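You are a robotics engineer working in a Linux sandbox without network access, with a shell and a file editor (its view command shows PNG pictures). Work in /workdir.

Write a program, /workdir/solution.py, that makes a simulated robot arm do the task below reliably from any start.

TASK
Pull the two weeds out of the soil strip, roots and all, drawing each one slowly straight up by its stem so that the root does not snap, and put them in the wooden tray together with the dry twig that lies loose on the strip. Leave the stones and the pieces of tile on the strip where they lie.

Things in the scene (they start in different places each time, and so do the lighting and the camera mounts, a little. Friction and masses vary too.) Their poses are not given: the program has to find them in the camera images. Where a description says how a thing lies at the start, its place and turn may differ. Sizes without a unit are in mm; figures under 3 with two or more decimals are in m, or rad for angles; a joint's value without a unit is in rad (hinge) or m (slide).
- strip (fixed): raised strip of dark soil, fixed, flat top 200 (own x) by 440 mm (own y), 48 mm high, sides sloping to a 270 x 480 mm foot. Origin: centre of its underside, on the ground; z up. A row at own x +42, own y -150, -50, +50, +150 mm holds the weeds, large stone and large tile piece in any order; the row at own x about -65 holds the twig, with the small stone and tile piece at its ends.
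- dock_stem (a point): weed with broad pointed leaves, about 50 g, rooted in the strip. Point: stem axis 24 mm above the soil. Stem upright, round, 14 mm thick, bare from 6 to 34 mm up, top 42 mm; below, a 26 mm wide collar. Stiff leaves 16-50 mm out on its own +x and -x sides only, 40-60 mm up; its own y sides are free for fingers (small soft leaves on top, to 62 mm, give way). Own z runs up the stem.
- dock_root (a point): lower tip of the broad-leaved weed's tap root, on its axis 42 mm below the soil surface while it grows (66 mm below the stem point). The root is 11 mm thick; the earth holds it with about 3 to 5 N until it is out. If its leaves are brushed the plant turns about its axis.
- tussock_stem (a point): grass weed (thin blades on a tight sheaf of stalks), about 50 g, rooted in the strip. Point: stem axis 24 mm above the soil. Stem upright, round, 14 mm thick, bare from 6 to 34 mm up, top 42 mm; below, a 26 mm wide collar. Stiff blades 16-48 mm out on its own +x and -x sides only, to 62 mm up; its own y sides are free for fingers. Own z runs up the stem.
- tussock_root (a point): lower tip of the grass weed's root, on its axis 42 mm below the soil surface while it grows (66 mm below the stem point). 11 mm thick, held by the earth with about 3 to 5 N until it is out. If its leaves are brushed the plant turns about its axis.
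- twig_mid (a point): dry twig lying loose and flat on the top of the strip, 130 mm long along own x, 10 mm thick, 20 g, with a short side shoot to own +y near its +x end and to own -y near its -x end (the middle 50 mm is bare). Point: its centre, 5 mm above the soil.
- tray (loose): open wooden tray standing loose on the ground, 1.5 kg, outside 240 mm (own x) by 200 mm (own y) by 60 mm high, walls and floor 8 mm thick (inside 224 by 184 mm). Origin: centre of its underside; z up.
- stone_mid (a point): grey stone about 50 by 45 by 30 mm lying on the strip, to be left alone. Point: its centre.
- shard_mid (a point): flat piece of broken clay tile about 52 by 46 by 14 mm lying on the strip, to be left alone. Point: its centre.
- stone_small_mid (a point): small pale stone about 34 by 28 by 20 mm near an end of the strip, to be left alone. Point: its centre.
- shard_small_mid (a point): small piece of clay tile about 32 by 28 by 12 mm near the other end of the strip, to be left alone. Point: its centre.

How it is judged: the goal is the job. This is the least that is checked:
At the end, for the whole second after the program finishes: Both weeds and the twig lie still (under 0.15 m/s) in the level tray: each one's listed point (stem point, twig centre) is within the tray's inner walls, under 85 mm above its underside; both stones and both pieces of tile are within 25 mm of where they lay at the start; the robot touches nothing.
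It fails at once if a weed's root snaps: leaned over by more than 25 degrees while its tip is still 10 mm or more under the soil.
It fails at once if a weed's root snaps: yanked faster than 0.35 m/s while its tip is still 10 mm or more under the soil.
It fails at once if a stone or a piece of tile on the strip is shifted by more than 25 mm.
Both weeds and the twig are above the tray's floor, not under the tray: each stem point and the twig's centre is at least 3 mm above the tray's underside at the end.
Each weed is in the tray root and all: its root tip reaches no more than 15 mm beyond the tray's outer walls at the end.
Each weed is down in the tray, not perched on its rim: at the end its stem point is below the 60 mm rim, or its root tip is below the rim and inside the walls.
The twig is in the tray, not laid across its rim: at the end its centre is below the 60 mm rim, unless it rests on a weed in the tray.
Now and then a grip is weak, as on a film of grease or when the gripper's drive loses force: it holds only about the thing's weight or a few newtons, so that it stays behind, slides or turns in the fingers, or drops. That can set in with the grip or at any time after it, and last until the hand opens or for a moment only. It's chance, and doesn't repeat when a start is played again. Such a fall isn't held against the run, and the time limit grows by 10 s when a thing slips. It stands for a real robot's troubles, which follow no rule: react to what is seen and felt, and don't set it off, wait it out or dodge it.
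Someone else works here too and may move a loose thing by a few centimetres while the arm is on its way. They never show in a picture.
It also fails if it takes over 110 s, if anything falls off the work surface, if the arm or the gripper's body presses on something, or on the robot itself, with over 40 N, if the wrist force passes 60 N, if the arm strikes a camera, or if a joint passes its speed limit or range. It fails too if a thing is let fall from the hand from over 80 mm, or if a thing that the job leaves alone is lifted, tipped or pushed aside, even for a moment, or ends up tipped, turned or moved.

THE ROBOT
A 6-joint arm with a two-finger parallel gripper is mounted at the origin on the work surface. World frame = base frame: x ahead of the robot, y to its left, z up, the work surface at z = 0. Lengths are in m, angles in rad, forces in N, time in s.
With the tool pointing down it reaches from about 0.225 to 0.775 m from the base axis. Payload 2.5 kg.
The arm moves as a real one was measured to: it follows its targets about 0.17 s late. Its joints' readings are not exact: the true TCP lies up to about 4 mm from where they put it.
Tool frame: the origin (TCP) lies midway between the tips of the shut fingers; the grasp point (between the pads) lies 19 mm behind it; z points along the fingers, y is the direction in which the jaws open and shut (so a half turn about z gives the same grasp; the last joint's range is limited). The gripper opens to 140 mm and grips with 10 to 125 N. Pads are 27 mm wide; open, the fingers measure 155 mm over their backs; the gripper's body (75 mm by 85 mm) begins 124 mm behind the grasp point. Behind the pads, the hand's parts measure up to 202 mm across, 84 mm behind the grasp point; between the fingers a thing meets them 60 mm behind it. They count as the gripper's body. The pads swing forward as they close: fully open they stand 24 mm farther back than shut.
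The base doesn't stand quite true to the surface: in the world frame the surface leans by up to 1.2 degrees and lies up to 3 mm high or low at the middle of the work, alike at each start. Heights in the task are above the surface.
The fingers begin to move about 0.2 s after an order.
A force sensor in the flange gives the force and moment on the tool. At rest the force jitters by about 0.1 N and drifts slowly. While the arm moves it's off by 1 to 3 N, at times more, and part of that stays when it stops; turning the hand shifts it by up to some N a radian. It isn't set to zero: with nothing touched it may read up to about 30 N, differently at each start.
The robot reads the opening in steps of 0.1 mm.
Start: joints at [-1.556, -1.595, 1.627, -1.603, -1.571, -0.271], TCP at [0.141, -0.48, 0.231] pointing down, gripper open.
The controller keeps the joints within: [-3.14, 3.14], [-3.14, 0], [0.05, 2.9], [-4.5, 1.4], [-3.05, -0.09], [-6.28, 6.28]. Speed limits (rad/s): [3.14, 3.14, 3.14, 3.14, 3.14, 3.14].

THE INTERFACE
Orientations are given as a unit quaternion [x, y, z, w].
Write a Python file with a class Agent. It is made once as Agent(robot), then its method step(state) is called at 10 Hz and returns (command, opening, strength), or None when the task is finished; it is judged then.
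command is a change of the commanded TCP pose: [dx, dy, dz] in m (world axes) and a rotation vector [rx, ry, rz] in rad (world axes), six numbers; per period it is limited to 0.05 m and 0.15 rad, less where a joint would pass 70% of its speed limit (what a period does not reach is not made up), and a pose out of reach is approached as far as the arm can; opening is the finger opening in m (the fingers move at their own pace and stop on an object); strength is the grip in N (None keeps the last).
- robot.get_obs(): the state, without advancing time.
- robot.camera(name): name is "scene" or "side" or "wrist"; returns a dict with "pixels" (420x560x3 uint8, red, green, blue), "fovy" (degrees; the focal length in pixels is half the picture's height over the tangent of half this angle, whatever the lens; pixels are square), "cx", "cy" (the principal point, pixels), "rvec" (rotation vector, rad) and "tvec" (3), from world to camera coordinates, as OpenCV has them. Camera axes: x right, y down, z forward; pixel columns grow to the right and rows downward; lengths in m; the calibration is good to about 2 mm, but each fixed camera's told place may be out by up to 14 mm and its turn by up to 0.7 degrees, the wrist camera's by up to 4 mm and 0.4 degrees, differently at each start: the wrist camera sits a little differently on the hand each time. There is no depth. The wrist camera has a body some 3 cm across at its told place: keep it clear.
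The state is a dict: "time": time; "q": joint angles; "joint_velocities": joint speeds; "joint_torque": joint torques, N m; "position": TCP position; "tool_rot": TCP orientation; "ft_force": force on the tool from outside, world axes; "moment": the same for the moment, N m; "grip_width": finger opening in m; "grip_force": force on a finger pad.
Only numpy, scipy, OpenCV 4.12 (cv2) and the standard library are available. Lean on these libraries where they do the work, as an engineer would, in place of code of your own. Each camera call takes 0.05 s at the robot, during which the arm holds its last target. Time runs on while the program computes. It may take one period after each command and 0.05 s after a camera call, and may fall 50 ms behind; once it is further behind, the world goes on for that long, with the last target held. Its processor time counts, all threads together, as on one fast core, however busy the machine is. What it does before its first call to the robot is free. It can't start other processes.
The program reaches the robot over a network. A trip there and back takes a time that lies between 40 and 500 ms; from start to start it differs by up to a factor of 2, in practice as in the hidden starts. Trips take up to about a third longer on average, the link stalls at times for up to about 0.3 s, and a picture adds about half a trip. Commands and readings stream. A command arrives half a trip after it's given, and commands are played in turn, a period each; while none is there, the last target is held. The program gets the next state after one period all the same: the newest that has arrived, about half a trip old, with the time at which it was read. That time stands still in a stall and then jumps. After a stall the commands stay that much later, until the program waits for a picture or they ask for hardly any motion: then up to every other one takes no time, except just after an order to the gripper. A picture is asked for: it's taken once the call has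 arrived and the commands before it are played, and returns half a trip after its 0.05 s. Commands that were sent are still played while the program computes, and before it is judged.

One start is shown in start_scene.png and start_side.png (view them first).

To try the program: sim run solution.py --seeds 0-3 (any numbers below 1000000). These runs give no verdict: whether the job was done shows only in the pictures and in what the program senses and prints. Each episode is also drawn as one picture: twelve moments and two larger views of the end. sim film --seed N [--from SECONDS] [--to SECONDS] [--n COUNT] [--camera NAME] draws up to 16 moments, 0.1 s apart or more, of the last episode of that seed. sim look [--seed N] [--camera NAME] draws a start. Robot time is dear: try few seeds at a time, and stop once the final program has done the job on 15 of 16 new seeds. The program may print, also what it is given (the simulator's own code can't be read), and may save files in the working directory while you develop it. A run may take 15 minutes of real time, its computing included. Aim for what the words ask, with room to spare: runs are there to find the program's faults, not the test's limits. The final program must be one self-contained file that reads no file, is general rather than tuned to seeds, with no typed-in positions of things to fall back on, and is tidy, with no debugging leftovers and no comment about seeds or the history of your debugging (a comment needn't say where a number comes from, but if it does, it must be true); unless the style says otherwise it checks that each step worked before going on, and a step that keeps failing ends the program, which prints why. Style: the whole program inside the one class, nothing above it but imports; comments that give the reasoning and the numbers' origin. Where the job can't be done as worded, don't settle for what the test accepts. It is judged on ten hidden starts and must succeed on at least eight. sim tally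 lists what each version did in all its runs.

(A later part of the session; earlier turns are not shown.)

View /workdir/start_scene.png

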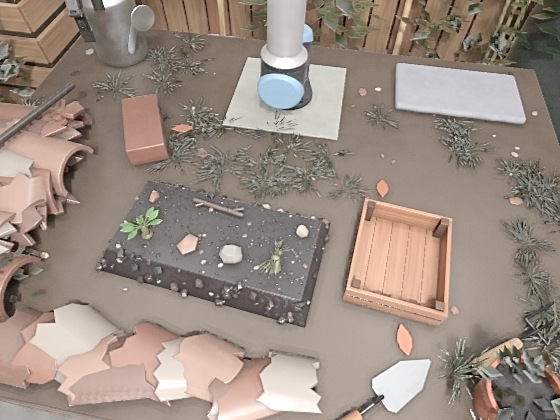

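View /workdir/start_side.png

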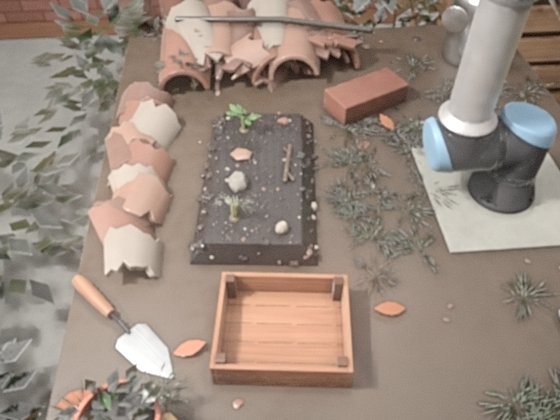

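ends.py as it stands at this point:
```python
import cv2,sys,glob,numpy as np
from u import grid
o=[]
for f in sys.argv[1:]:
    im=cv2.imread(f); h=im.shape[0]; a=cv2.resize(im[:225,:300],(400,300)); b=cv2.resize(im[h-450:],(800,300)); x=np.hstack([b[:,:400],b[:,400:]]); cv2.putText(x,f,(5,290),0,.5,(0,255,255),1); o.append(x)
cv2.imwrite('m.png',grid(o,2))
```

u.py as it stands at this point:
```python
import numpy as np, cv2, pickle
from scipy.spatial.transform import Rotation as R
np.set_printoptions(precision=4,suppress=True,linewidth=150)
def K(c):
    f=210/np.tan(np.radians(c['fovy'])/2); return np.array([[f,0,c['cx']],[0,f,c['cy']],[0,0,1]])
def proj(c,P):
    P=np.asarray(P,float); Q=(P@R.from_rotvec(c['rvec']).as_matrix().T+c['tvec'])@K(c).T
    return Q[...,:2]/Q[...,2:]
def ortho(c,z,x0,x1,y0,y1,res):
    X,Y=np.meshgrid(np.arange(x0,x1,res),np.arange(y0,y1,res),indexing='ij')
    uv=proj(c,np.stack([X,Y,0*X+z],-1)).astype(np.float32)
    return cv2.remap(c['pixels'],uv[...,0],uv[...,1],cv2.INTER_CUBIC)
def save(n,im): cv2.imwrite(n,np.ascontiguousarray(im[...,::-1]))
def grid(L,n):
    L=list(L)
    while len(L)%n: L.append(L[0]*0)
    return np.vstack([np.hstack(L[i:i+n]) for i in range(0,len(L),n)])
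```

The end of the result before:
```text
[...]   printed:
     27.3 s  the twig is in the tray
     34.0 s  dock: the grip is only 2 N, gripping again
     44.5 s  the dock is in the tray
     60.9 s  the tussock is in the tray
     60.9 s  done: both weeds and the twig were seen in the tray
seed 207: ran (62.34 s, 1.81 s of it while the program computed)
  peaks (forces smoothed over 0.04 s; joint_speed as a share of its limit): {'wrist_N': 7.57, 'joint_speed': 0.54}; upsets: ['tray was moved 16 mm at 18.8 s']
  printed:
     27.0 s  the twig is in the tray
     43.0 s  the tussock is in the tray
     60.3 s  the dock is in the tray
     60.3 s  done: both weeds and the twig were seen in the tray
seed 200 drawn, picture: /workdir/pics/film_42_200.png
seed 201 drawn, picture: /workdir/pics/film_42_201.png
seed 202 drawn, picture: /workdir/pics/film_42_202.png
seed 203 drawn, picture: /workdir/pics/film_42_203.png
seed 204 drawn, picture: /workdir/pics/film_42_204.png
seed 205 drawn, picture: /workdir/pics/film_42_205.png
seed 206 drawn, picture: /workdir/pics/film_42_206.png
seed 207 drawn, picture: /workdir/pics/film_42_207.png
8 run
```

```bash
cd /workdir; python3 ends.py pics/film_42_20*.png; cp m.png m2.png; sim run solution.py --seeds 208-215; python3 ends.py pics/film_*_20[89].png pics/film_*_21[0-5].png
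```

View /workdir/m2.png

View /workdir/m.png

```text
seed 208: ran (62.51 s, 1.9 s of it while the program computed)
  peaks (forces smoothed over 0.04 s; joint_speed as a share of its limit): {'wrist_N': 14.24, 'joint_speed': 0.61}
  printed:
     27.2 s  the twig is in the tray
     43.2 s  the dock is in the tray
     60.5 s  the tussock is in the tray
     60.5 s  done: both weeds and the twig were seen in the tray
seed 209: ran (65.46 s, 1.93 s of it while the program computed)
  peaks (forces smoothed over 0.04 s; joint_speed as a share of its limit): {'wrist_N': 11.94, 'joint_speed': 0.49}
  printed:
     27.8 s  the twig is in the tray
     44.8 s  the tussock is in the tray
     63.4 s  the dock is in the tray
     63.4 s  done: both weeds and the twig were seen in the tray
seed 210: ran (65.82 s, 1.9 s of it while the program computed)
  peaks (forces smoothed over 0.04 s; joint_speed as a share of its limit): {'wrist_N': 5.67, 'joint_speed': 0.48}; upsets: ['tray was moved 23 mm at 20.0 s']
  printed:
     28.2 s  the twig is in the tray
     45.9 s  the tussock is in the tray
     63.7 s  the dock is in the tray
     63.7 s  done: both weeds and the twig were seen in the tray
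seed 211: ran (64.93 s, 1.79 s of it while the program computed)
  peaks (forces smoothed over 0.04 s; joint_speed as a share of its limit): {'wrist_N': 9.24, 'joint_speed': 0.56}; upsets: ['tray was moved 22 mm at 20.2 s']
  printed:
     28.6 s  the twig is in the tray
     45.6 s  the dock is in the tray
     62.8 s  the tussock is in the tray
     62.8 s  done: both weeds and the twig were seen in the tray
seed 212: ran (62.91 s, 1.86 s of it while the program computed)
  peaks (forces smoothed over 0.04 s; joint_speed as a share of its limit): {'wrist_N': 5.73, 'joint_speed': 0.51}
  printed:
     27.2 s  the twig is in the tray
     43.2 s  the dock is in the tray
     60.9 s  the tussock is in the tray
     60.9 s  done: both weeds and the twig were seen in the tray
seed 213: ran (65.42 s, 1.86 s of it while the program computed)
  peaks (forces smoothed over 0.04 s; joint_speed as a share of its limit): {'wrist_N': 11.69, 'joint_speed': 0.61}
  printed:
     28.6 s  the twig is in the tray
     45.8 s  the dock is in the tray
     63.3 s  the tussock is in the tray
     63.3 s  done: both weeds and the twig were seen in the tray
seed 214: ran (59.99 s, 1.92 s of it while the program computed)
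  peaks (forces smoothed over 0.04 s; joint_speed as a share of its limit): {'wrist_N': 4.34, 'joint_speed': 0.52}; upsets: ['tray was moved 24 mm at 18.8 s']
  printed:
     26.7 s  the twig is in the tray
     42.1 s  the dock is in the tray
     58.0 s  the tussock is in the tray
     58.0 s  done: both weeds and the twig were seen in the tray
seed 215: ran (65.92 s, 1.87 s of it while the program computed)
  peaks (forces smoothed over 0.04 s; joint_speed as a share of its limit): {'wrist_N': 2.14, 'joint_speed': 0.54}; upsets: ['tray was moved 25 mm at 19.4 s']
  printed:
     28.4 s  the twig is in the tray
     45.9 s  the tussock is in the tray
     63.9 s  the dock is in the tray
     63.9 s  done: both weeds and the twig were seen in the tray
seed 208 drawn, picture: /workdir/pics/film_50_208.png
seed 209 drawn, picture: /workdir/pics/film_50_209.png
seed 210 drawn, picture: /workdir/pics/film_50_210.png
seed 211 drawn, picture: /workdir/pics/film_50_211.png
seed 212 drawn, picture: /workdir/pics/film_50_212.png
seed 213 drawn, picture: /workdir/pics/film_50_213.png
seed 214 drawn, picture: /workdir/pics/film_50_214.png
seed 215 drawn, picture: /workdir/pics/film_50_215.png
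8 run
```

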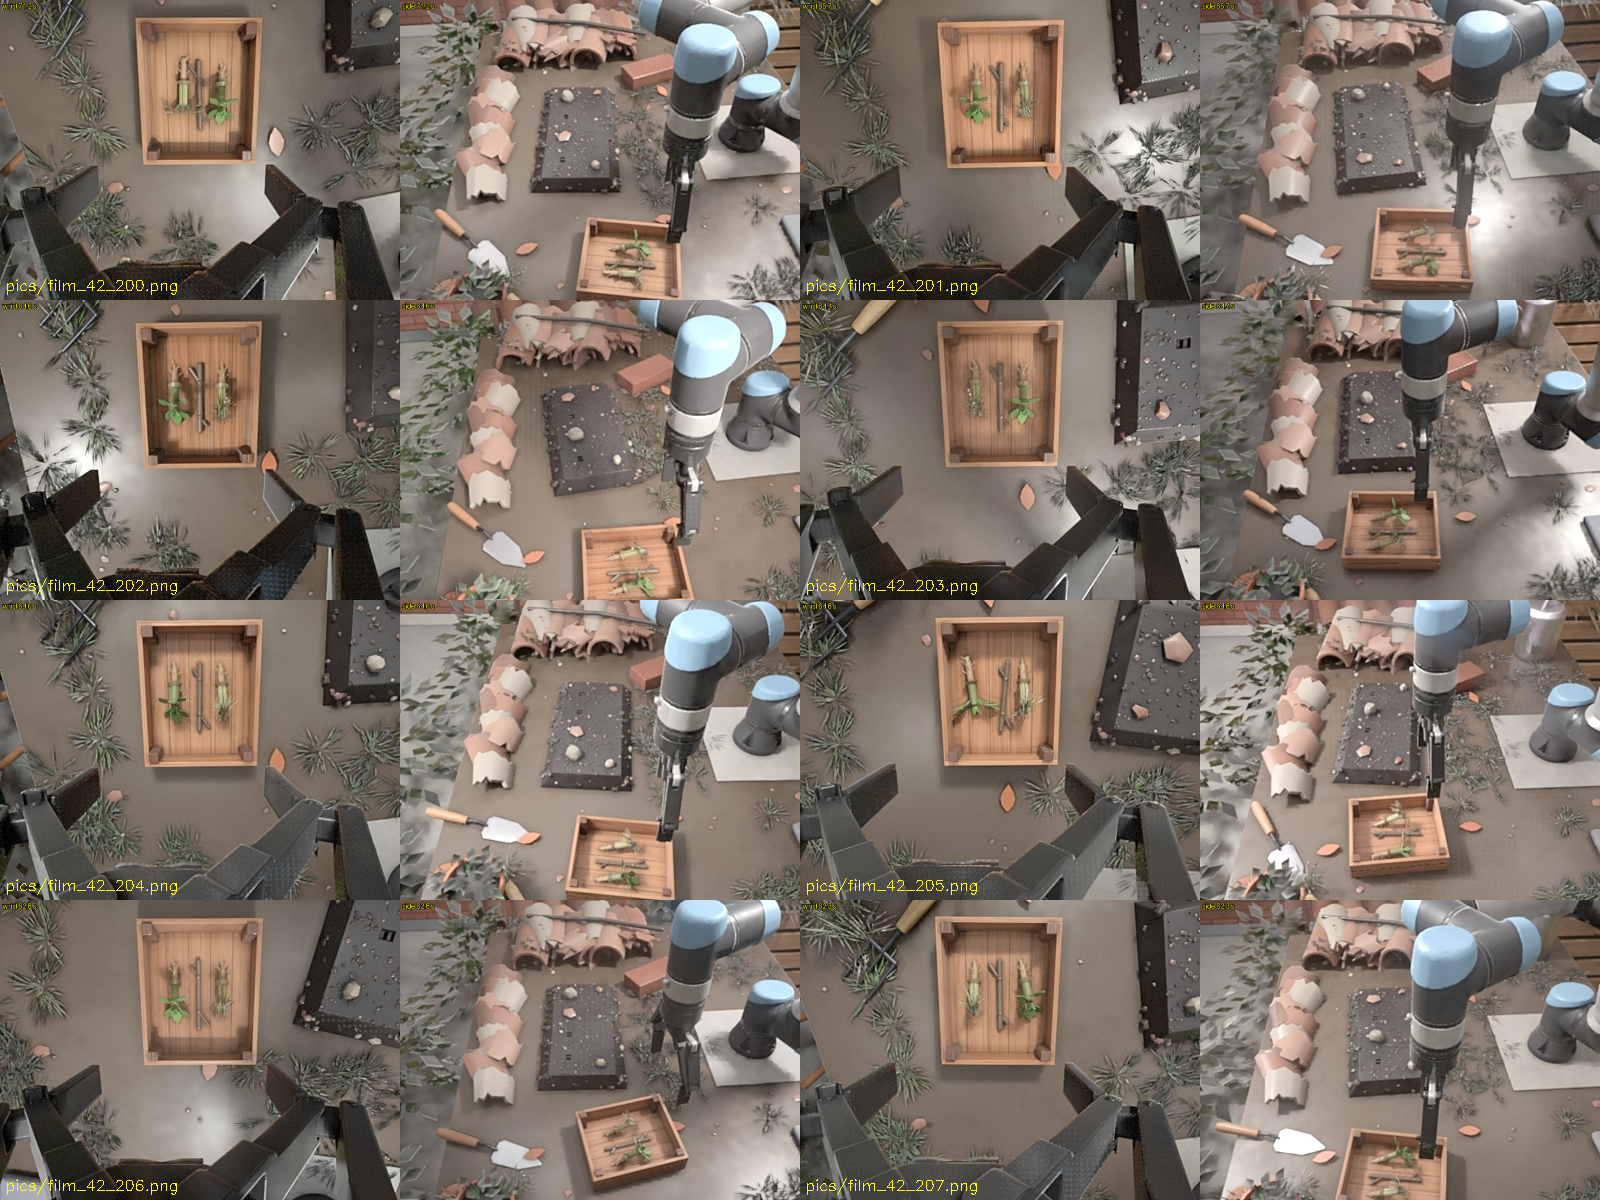

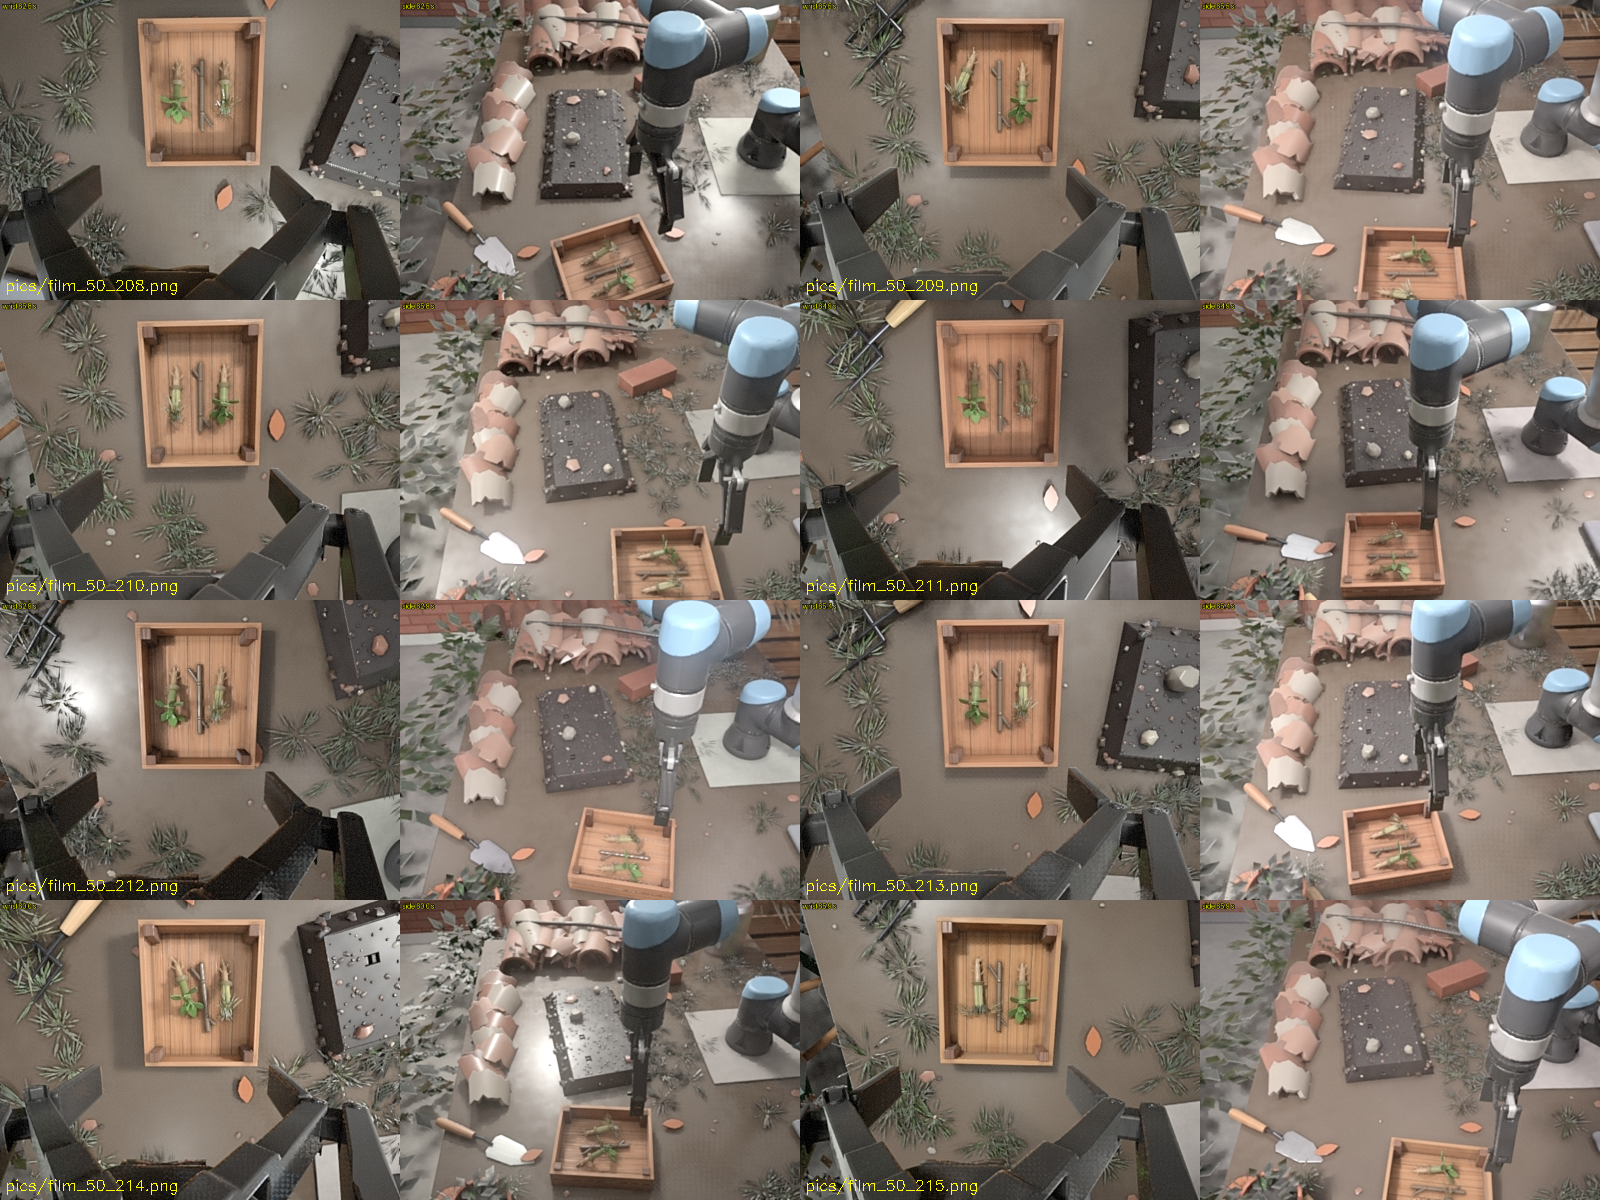

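```bash
cd /workdir; python3 - <<'E'
import cv2,glob,numpy as np
from u import grid
o=[]
for f in sorted(glob.glob('pics/film_42_2*.png')+glob.glob('pics/film_50_2*.png')):
    im=cv2.imread(f); a=im[85:180,35:195]; b=im[535:630,935:1095]
    o.append(cv2.resize(np.hstack([a,b,np.clip(cv2.absdiff(a,b).astype(int)*3,0,255).astype(np.uint8)]),None,fx=1.9,fy=1.9,interpolation=cv2.INTER_CUBIC))
cv2.imwrite('m.png',grid(o,2))
E
sim tally | tail -30
```

View /workdir/m.png

```text
version 1, probe.py: 1 runs, on seeds 0; peak wrist force 0 N, highest fall 0 mm, largest shift of a thing to be left alone 0 mm
version 2, probe.py: 1 runs, on seeds 0; peak wrist force 1 N, highest fall 0 mm, largest shift of a thing to be left alone 0 mm
version 3, probe.py: 4 runs, on seeds 1-4; peak wrist force 1 N, highest fall 0 mm, largest shift of a thing to be left alone 0 mm
version 4, dev.py: 1 runs, on seeds 0; peak wrist force 8 N, highest fall 10 mm, largest shift of a thing to be left alone 0 mm
version 5, dev.py: 4 runs, on seeds 1-4; peak wrist force 11 N, highest fall 88 mm, largest shift of a thing to be left alone 1 mm
version 6, dev.py: 3 runs, on seeds 5-7; peak wrist force 23 N, highest fall 7 mm, largest shift of a thing to be left alone 0 mm
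version 7, dev.py: 4 runs, on seeds 5,8-10; peak wrist force 19 N, highest fall 142 mm, largest shift of a thing to be left alone 1 mm
version 8, dev.py: 4 runs, on seeds 5,8-10; peak wrist force 20 N, highest fall 99 mm, largest shift of a thing to be left alone 1 mm
version 9, dev.py: 4 runs, on seeds 11-14; peak wrist force 12 N, highest fall 10 mm, largest shift of a thing to be left alone 0 mm
version 10, dev.py: 4 runs, on seeds 15-16,120,128; peak wrist force 69 N, highest fall 128 mm, largest shift of a thing to be left alone 7 mm
version 11, dev.py: 4 runs, on seeds 15-17,128; peak wrist force 15 N, highest fall 127 mm, largest shift of a thing to be left alone 8 mm
version 12, solution.py as it stands: 16 runs, on seeds 200-215; peak wrist force 17 N, highest fall 10 mm, largest shift of a thing to be left alone 3 mm
```

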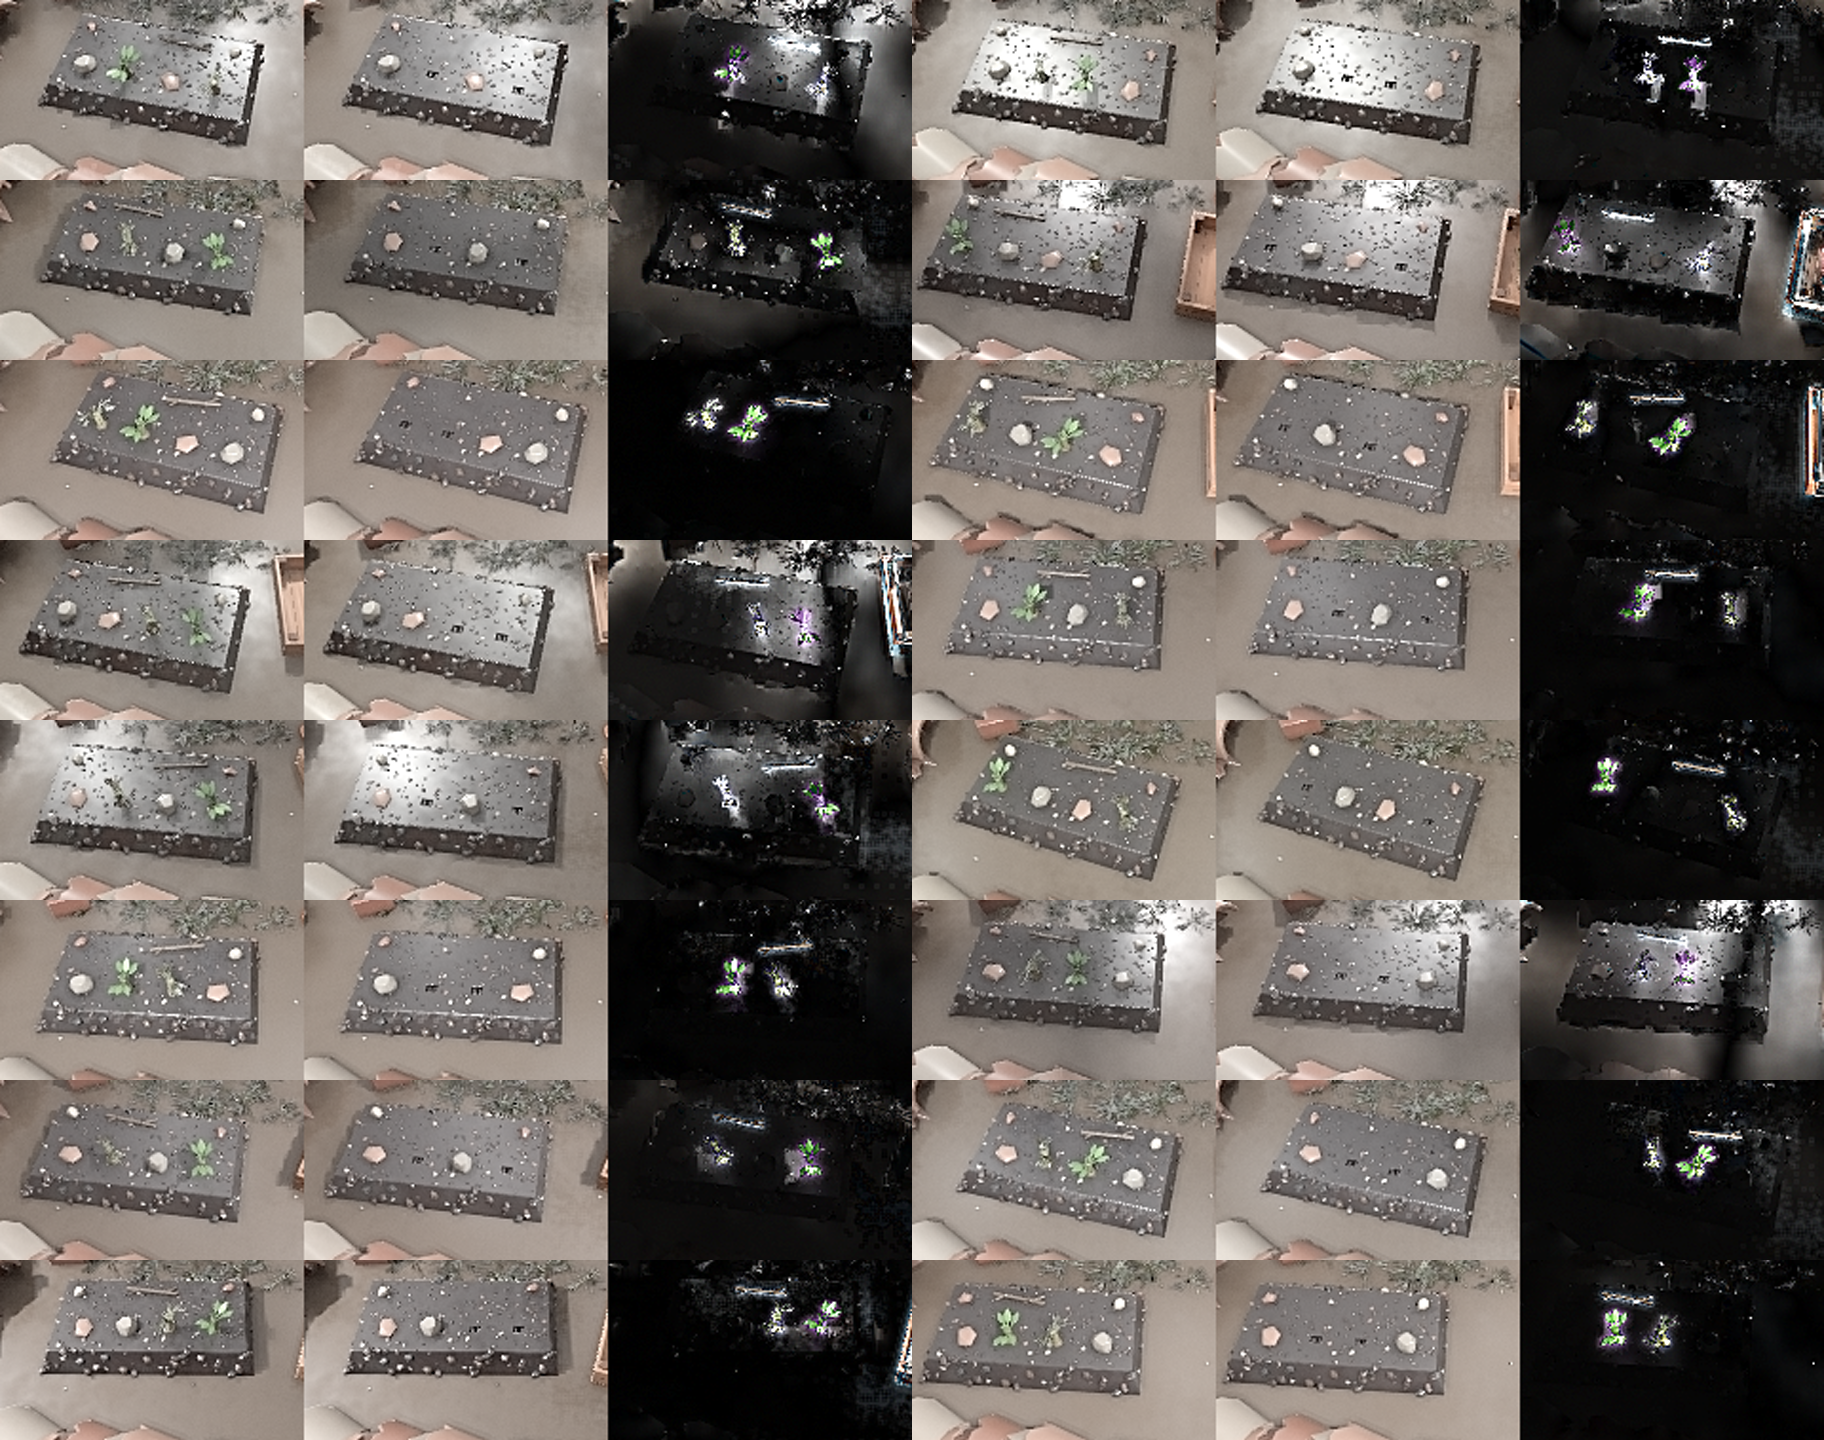

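```bash
cd /workdir; sim tally solution.py; sim film --seed 209 --from 39.5 --to 44 --n 12 --camera wrist; python3 - <<'E'
import cv2,glob,numpy as np
from u import grid
o=[]
for f in sorted(glob.glob('pics/film_42_2*.png')+glob.glob('pics/film_50_2*.png')):
    im=cv2.imread(f); a=im[85:180,35:195]; b=im[535:630,935:1095]
    A,B=[cv2.cvtColor(x.astype(np.float32)/255,cv2.COLOR_BGR2Lab) for x in (a,b)]
    d=np.linalg.norm((A-B)[...,1:],axis=-1)*40
    x=cv2.resize(np.hstack([b,np.dstack([np.clip(d,0,255).astype(np.uint8)]*3)]),None,fx=2,fy=2,interpolation=cv2.INTER_CUBIC); cv2.putText(x,f[-7:-4],(3,15),0,.5,(0,255,255),1); o.append(x)
cv2.imwrite('m.png',grid(o,3))
E
ls -t pics | head -1
```

View /workdir/m.png

```text
version 1, probe.py: 1 runs, on seeds 0; peak wrist force 0 N, highest fall 0 mm, largest shift of a thing to be left alone 0 mm
version 2, probe.py: 1 runs, on seeds 0; peak wrist force 1 N, highest fall 0 mm, largest shift of a thing to be left alone 0 mm
version 3, probe.py: 4 runs, on seeds 1-4; peak wrist force 1 N, highest fall 0 mm, largest shift of a thing to be left alone 0 mm
version 4, dev.py: 1 runs, on seeds 0; peak wrist force 8 N, highest fall 10 mm, largest shift of a thing to be left alone 0 mm
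version 5, dev.py: 4 runs, on seeds 1-4; peak wrist force 11 N, highest fall 88 mm, largest shift of a thing to be left alone 1 mm
version 6, dev.py: 3 runs, on seeds 5-7; peak wrist force 23 N, highest fall 7 mm, largest shift of a thing to be left alone 0 mm
version 7, dev.py: 4 runs, on seeds 5,8-10; peak wrist force 19 N, highest fall 142 mm, largest shift of a thing to be left alone 1 mm
version 8, dev.py: 4 runs, on seeds 5,8-10; peak wrist force 20 N, highest fall 99 mm, largest shift of a thing to be left alone 1 mm
version 9, dev.py: 4 runs, on seeds 11-14; peak wrist force 12 N, highest fall 10 mm, largest shift of a thing to be left alone 0 mm
version 10, dev.py: 4 runs, on seeds 15-16,120,128; peak wrist force 69 N, highest fall 128 mm, largest shift of a thing to be left alone 7 mm
version 11, dev.py: 4 runs, on seeds 15-17,128; peak wrist force 15 N, highest fall 127 mm, largest shift of a thing to be left alone 8 mm
version 12, solution.py as it stands: 16 runs, on seeds 200-215; peak wrist force 17 N, highest fall 10 mm, largest shift of a thing to be left alone 3 mm
picture: /workdir/pics/part_2_209.png
part_2_209.png
```

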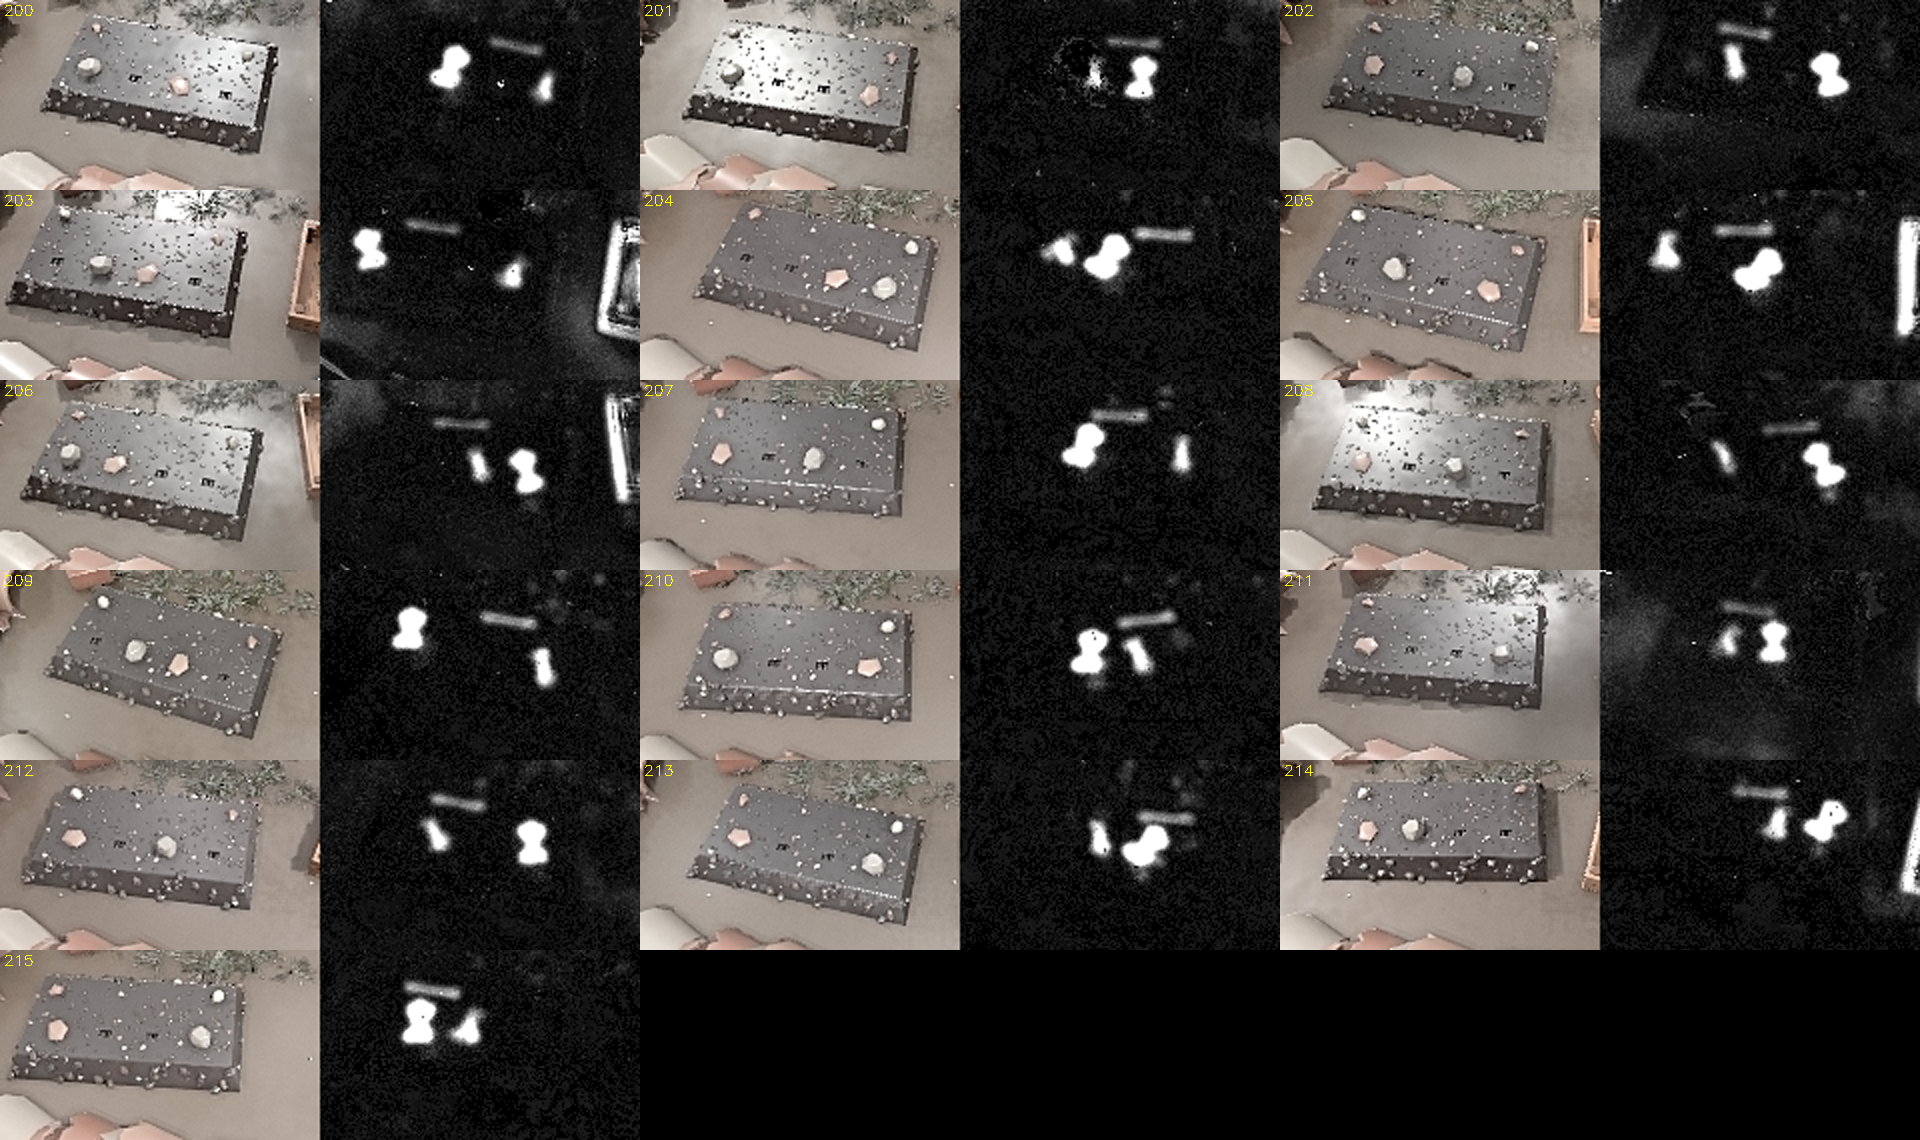

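View /workdir/pics/part_2_209.png

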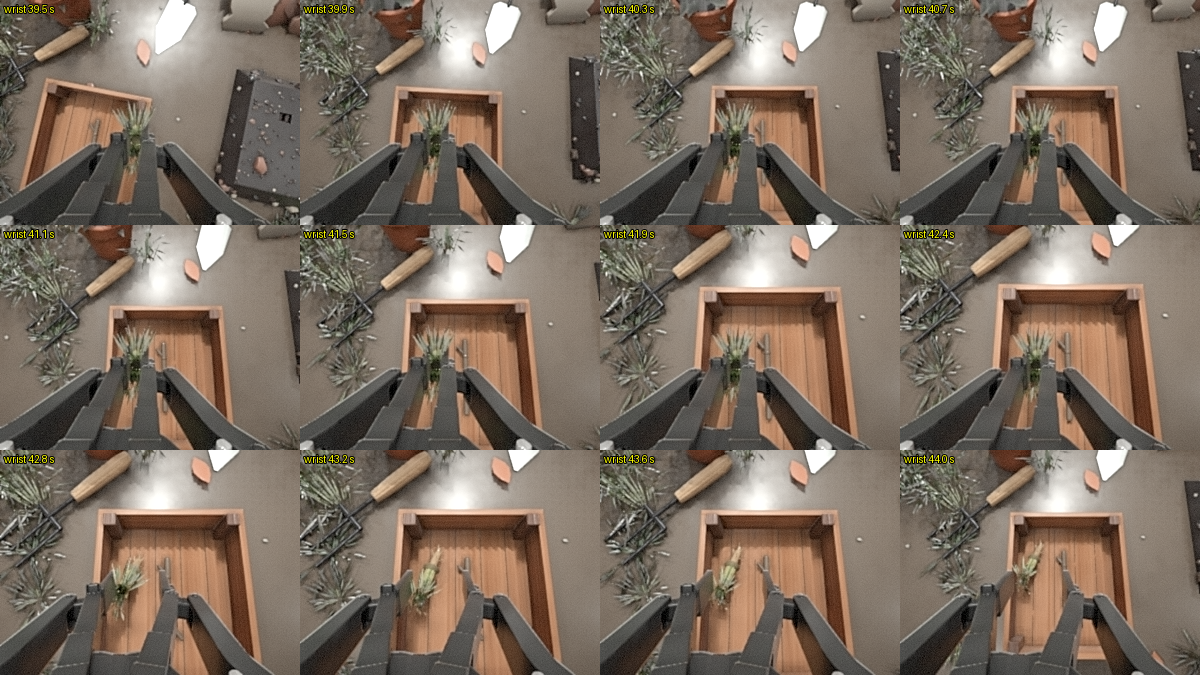

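```bash
cd /workdir; for s in $(seq 200 215); do sim film --seed $s --n 2 --camera scene | awk '{print $2}'; done > fl.txt; python3 - <<'E'
import cv2,numpy as np
from u import grid
o=[]
for f in open('fl.txt').read().split():
    im=cv2.imread(f); h,w=im.shape[:2]
    if not o: print(im.shape)
    fw=int(round(h*4/3)); a,b=im[:,:fw],im[:,fw:2*fw]; k=fw/300
    a,b=[x[int(85*k):int(165*k),int(40*k):int(195*k)] for x in (a,b)]
    def hp(x):
        g=np.log(cv2.cvtColor(x,cv2.COLOR_BGR2GRAY).astype(np.float32)+10); return cv2.GaussianBlur(g,(0,0),.6)-cv2.GaussianBlur(g,(0,0),2.5)
    d=np.clip(128+900*(hp(a)-hp(b)),0,255).astype(np.uint8)
    x=cv2.resize(np.hstack([b,np.dstack([d]*3)]),(900,232),interpolation=cv2.INTER_CUBIC); cv2.putText(x,f[-7:-4],(3,15),0,.5,(0,255,255),1); o.append(x)
cv2.imwrite('m.png',grid(o,2))
E
```

View /workdir/m.png

```text
(450, 1200, 3)
```

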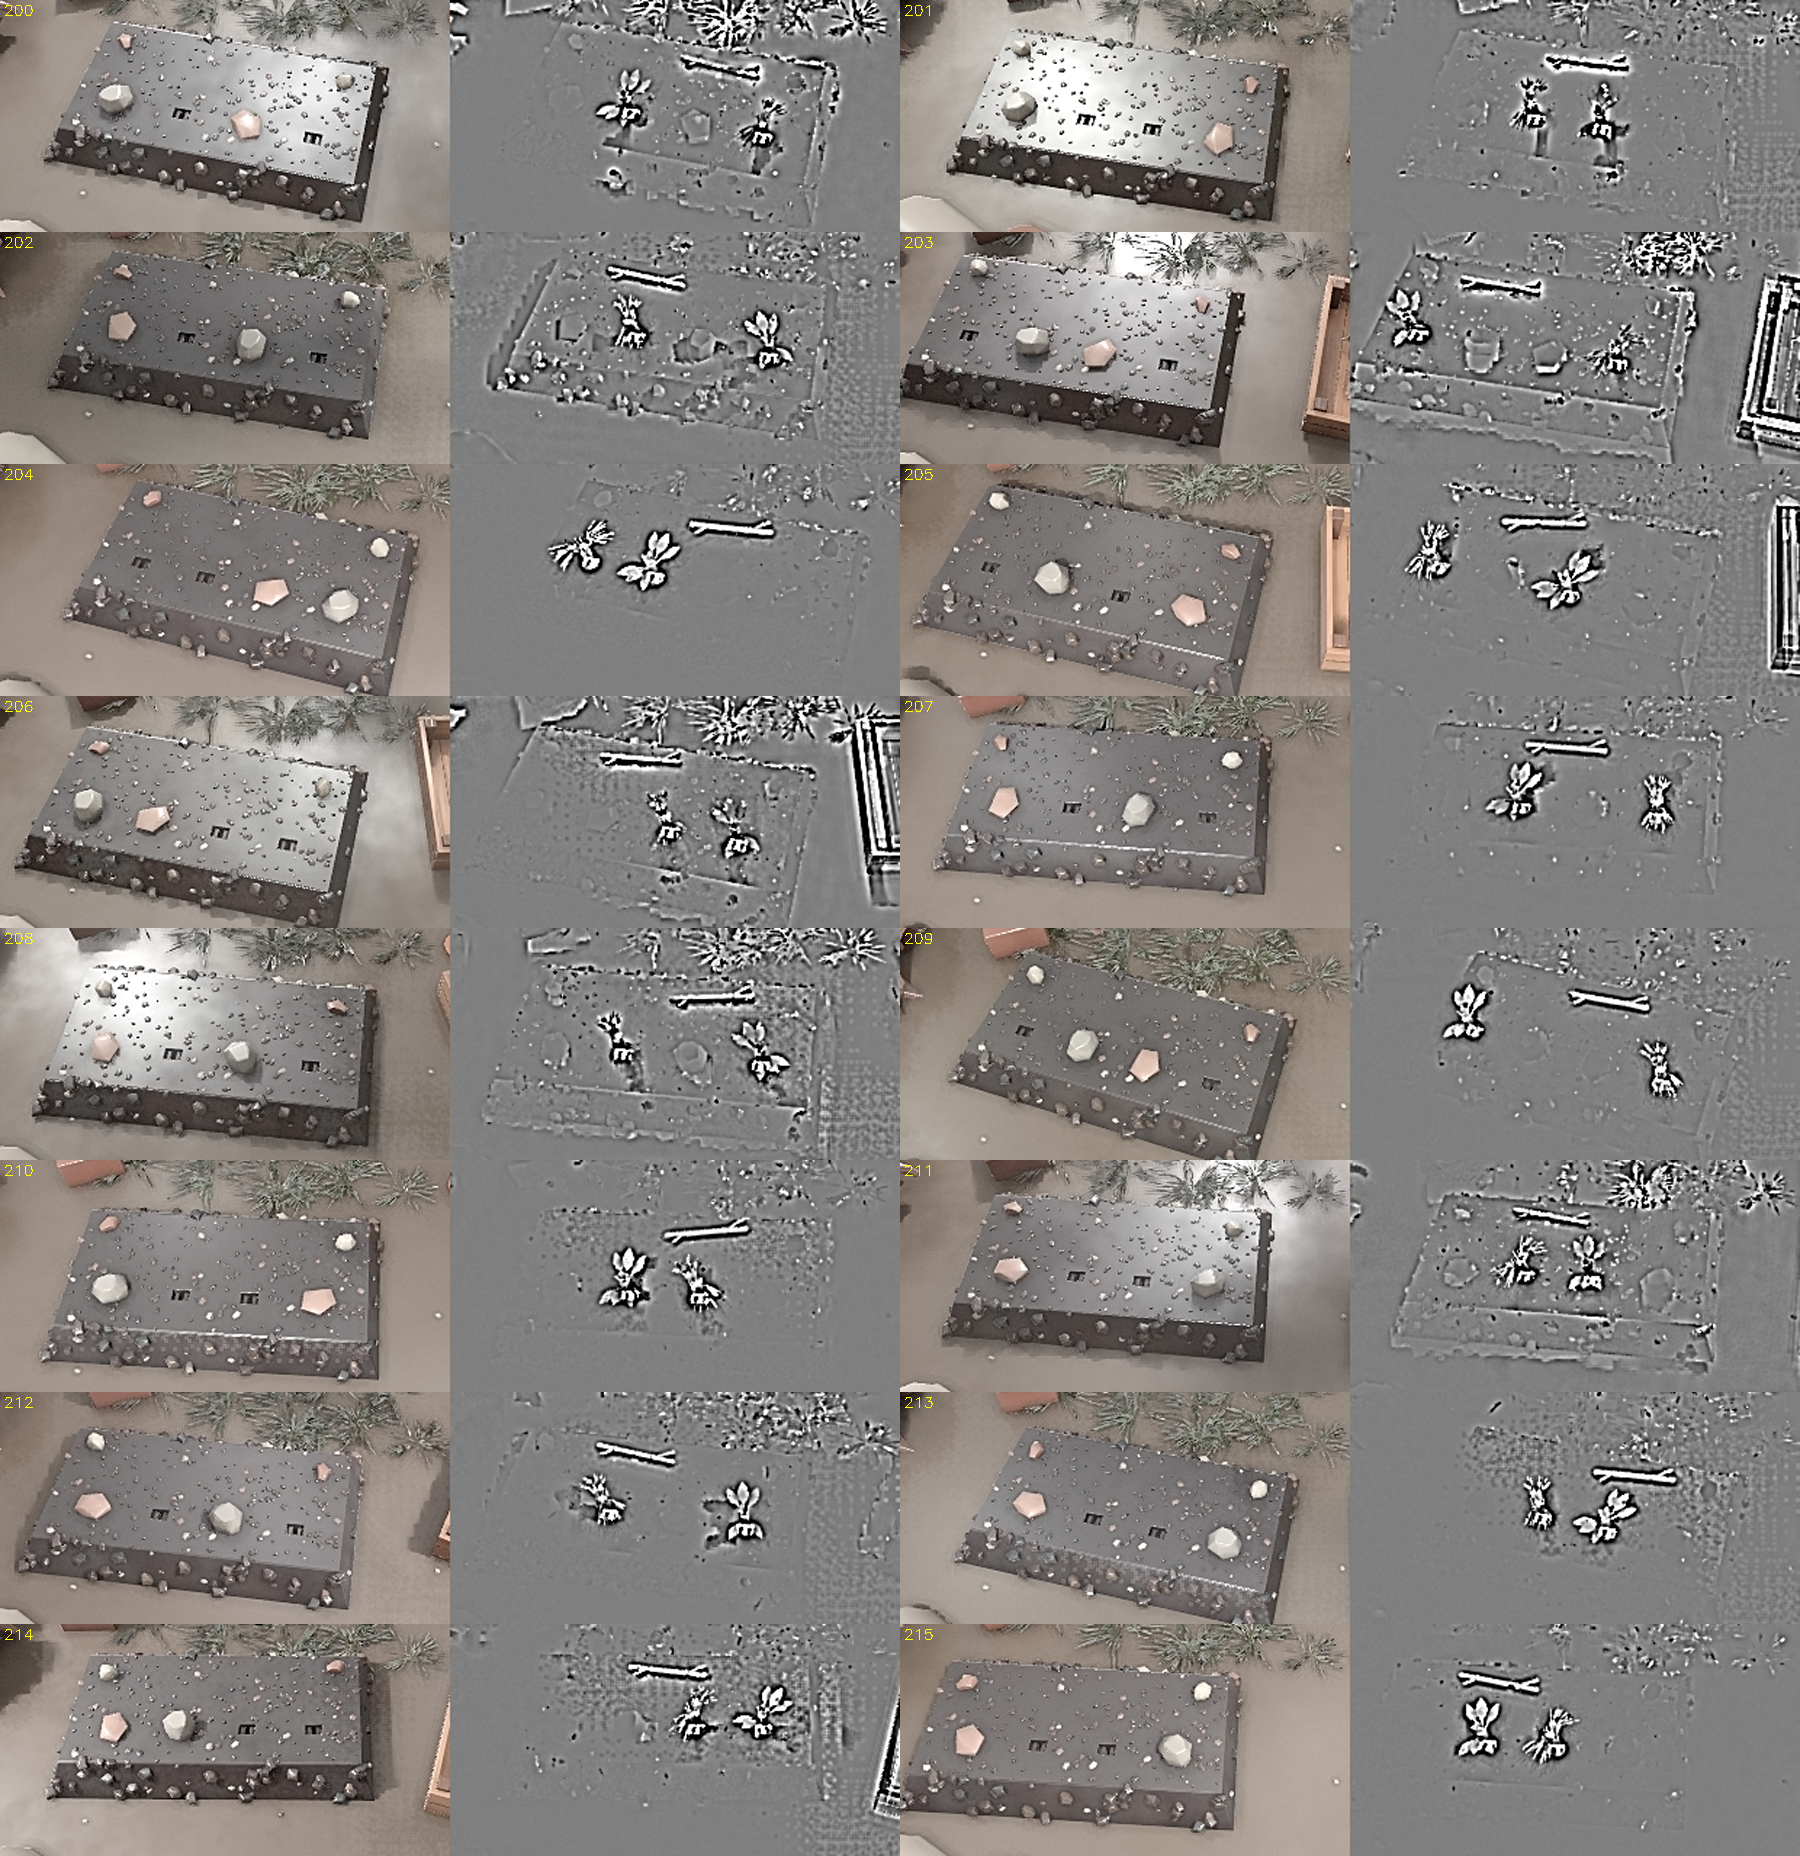

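```bash
cd /workdir; python3 - <<'E'
import cv2,numpy as np
from u import grid
o=[]
for f in open('fl.txt').read().split():
    im=cv2.imread(f); a,b=im[:,:600],im[:,600:]
    def hp(x):
        g=np.log(cv2.cvtColor(x,cv2.COLOR_BGR2GRAY).astype(np.float32)+10); return cv2.GaussianBlur(g,(0,0),.6)-cv2.GaussianBlur(g,(0,0),2.5)
    x=cv2.resize(np.dstack([np.clip(128+600*(hp(a)-hp(b)),0,255).astype(np.uint8)]*3),(480,360),interpolation=cv2.INTER_AREA); cv2.putText(x,f[-7:-4],(3,30),0,.6,(0,255,255),2); o.append(x)
cv2.imwrite('m.png',grid(o,4))
E
```

View /workdir/m.png

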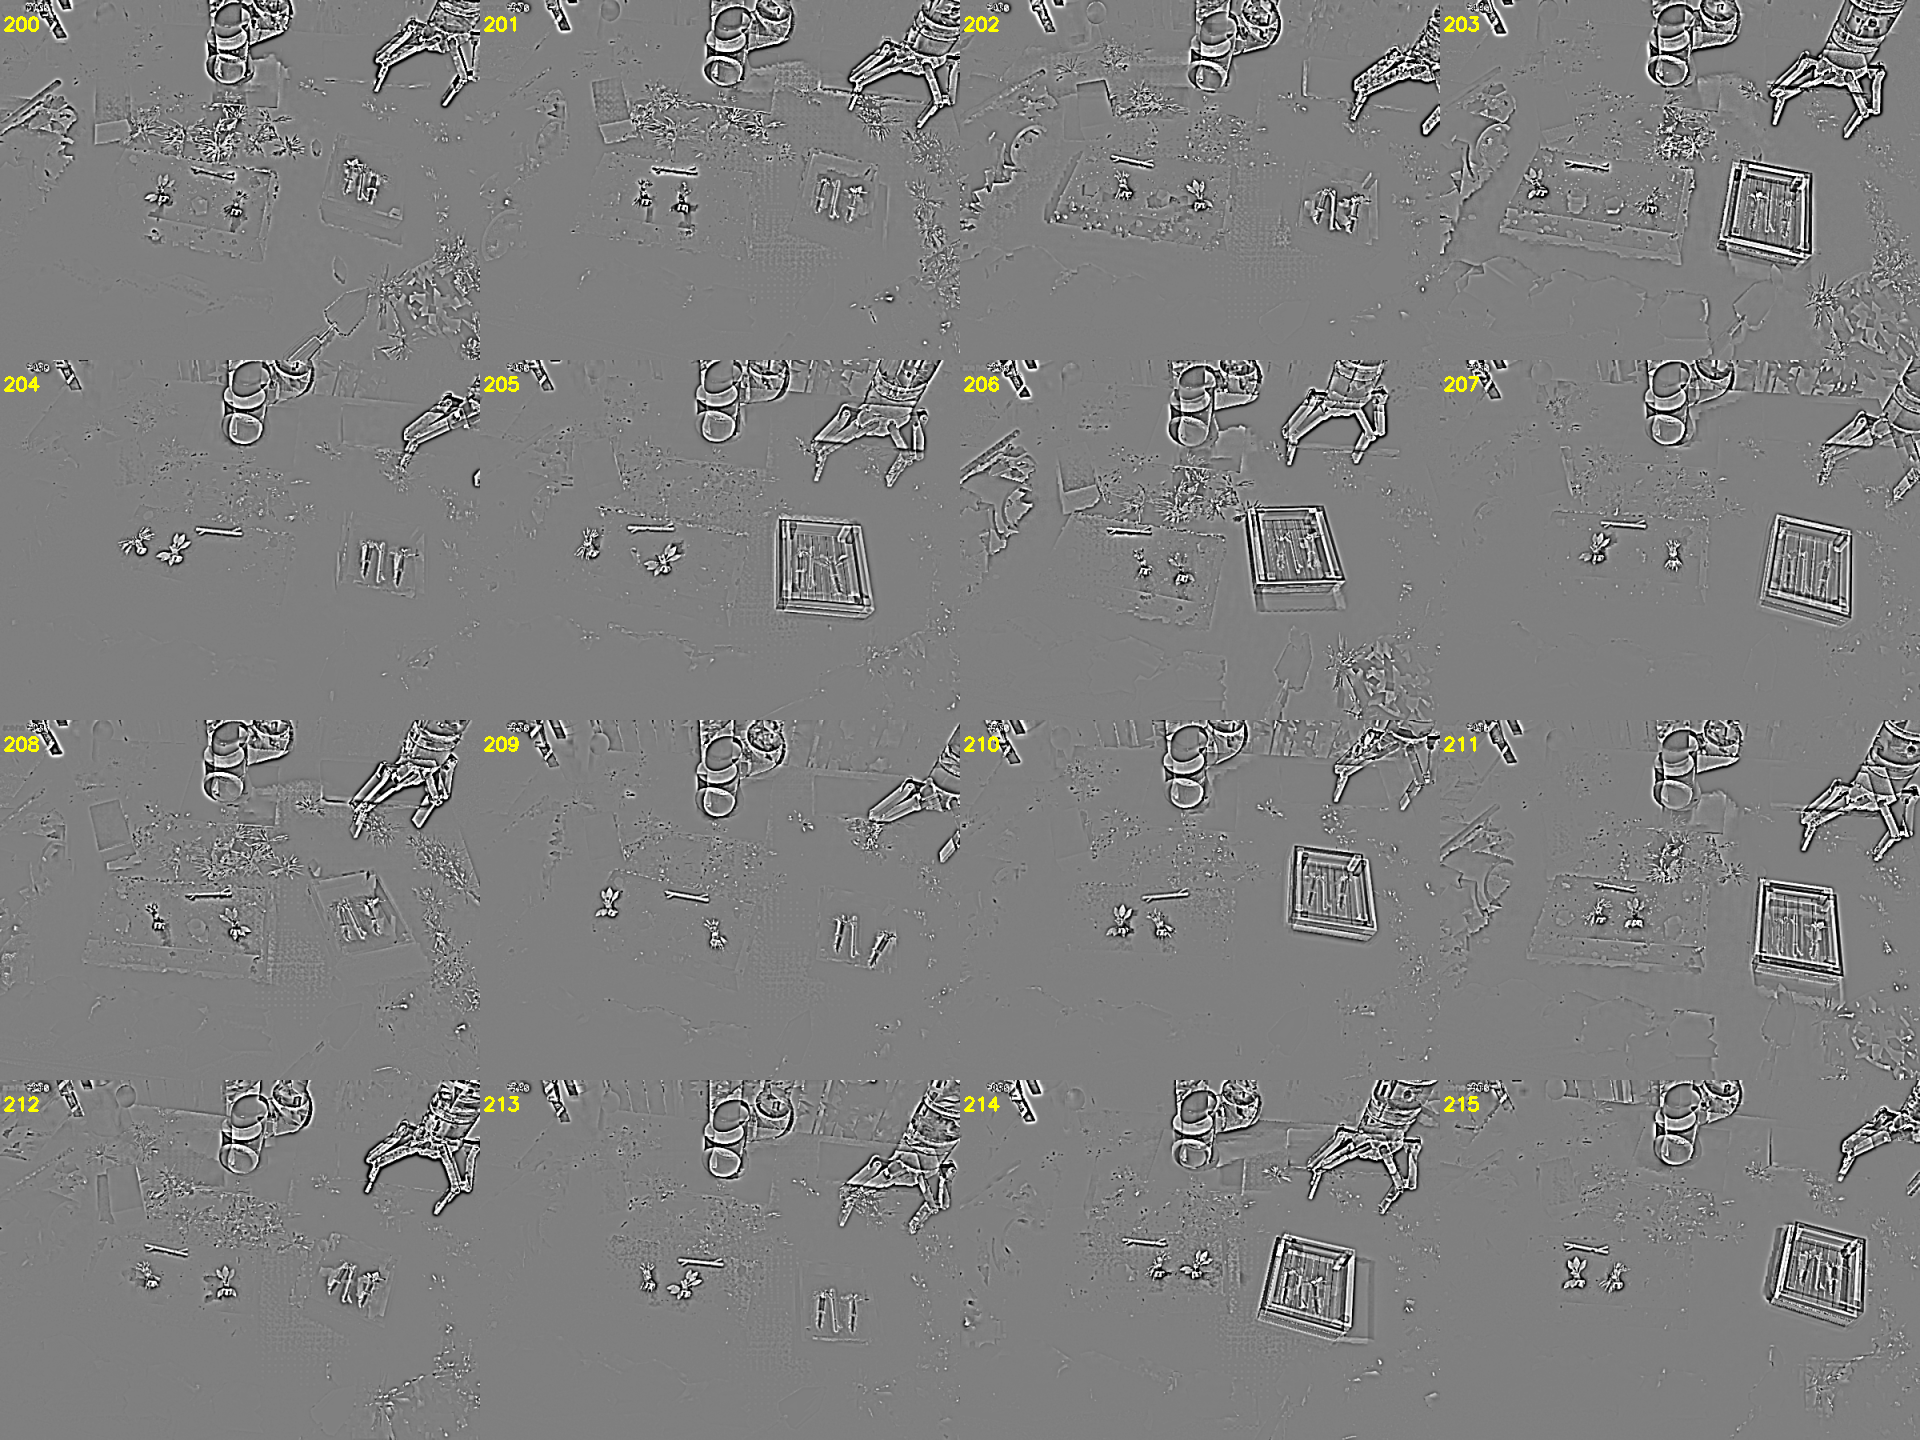

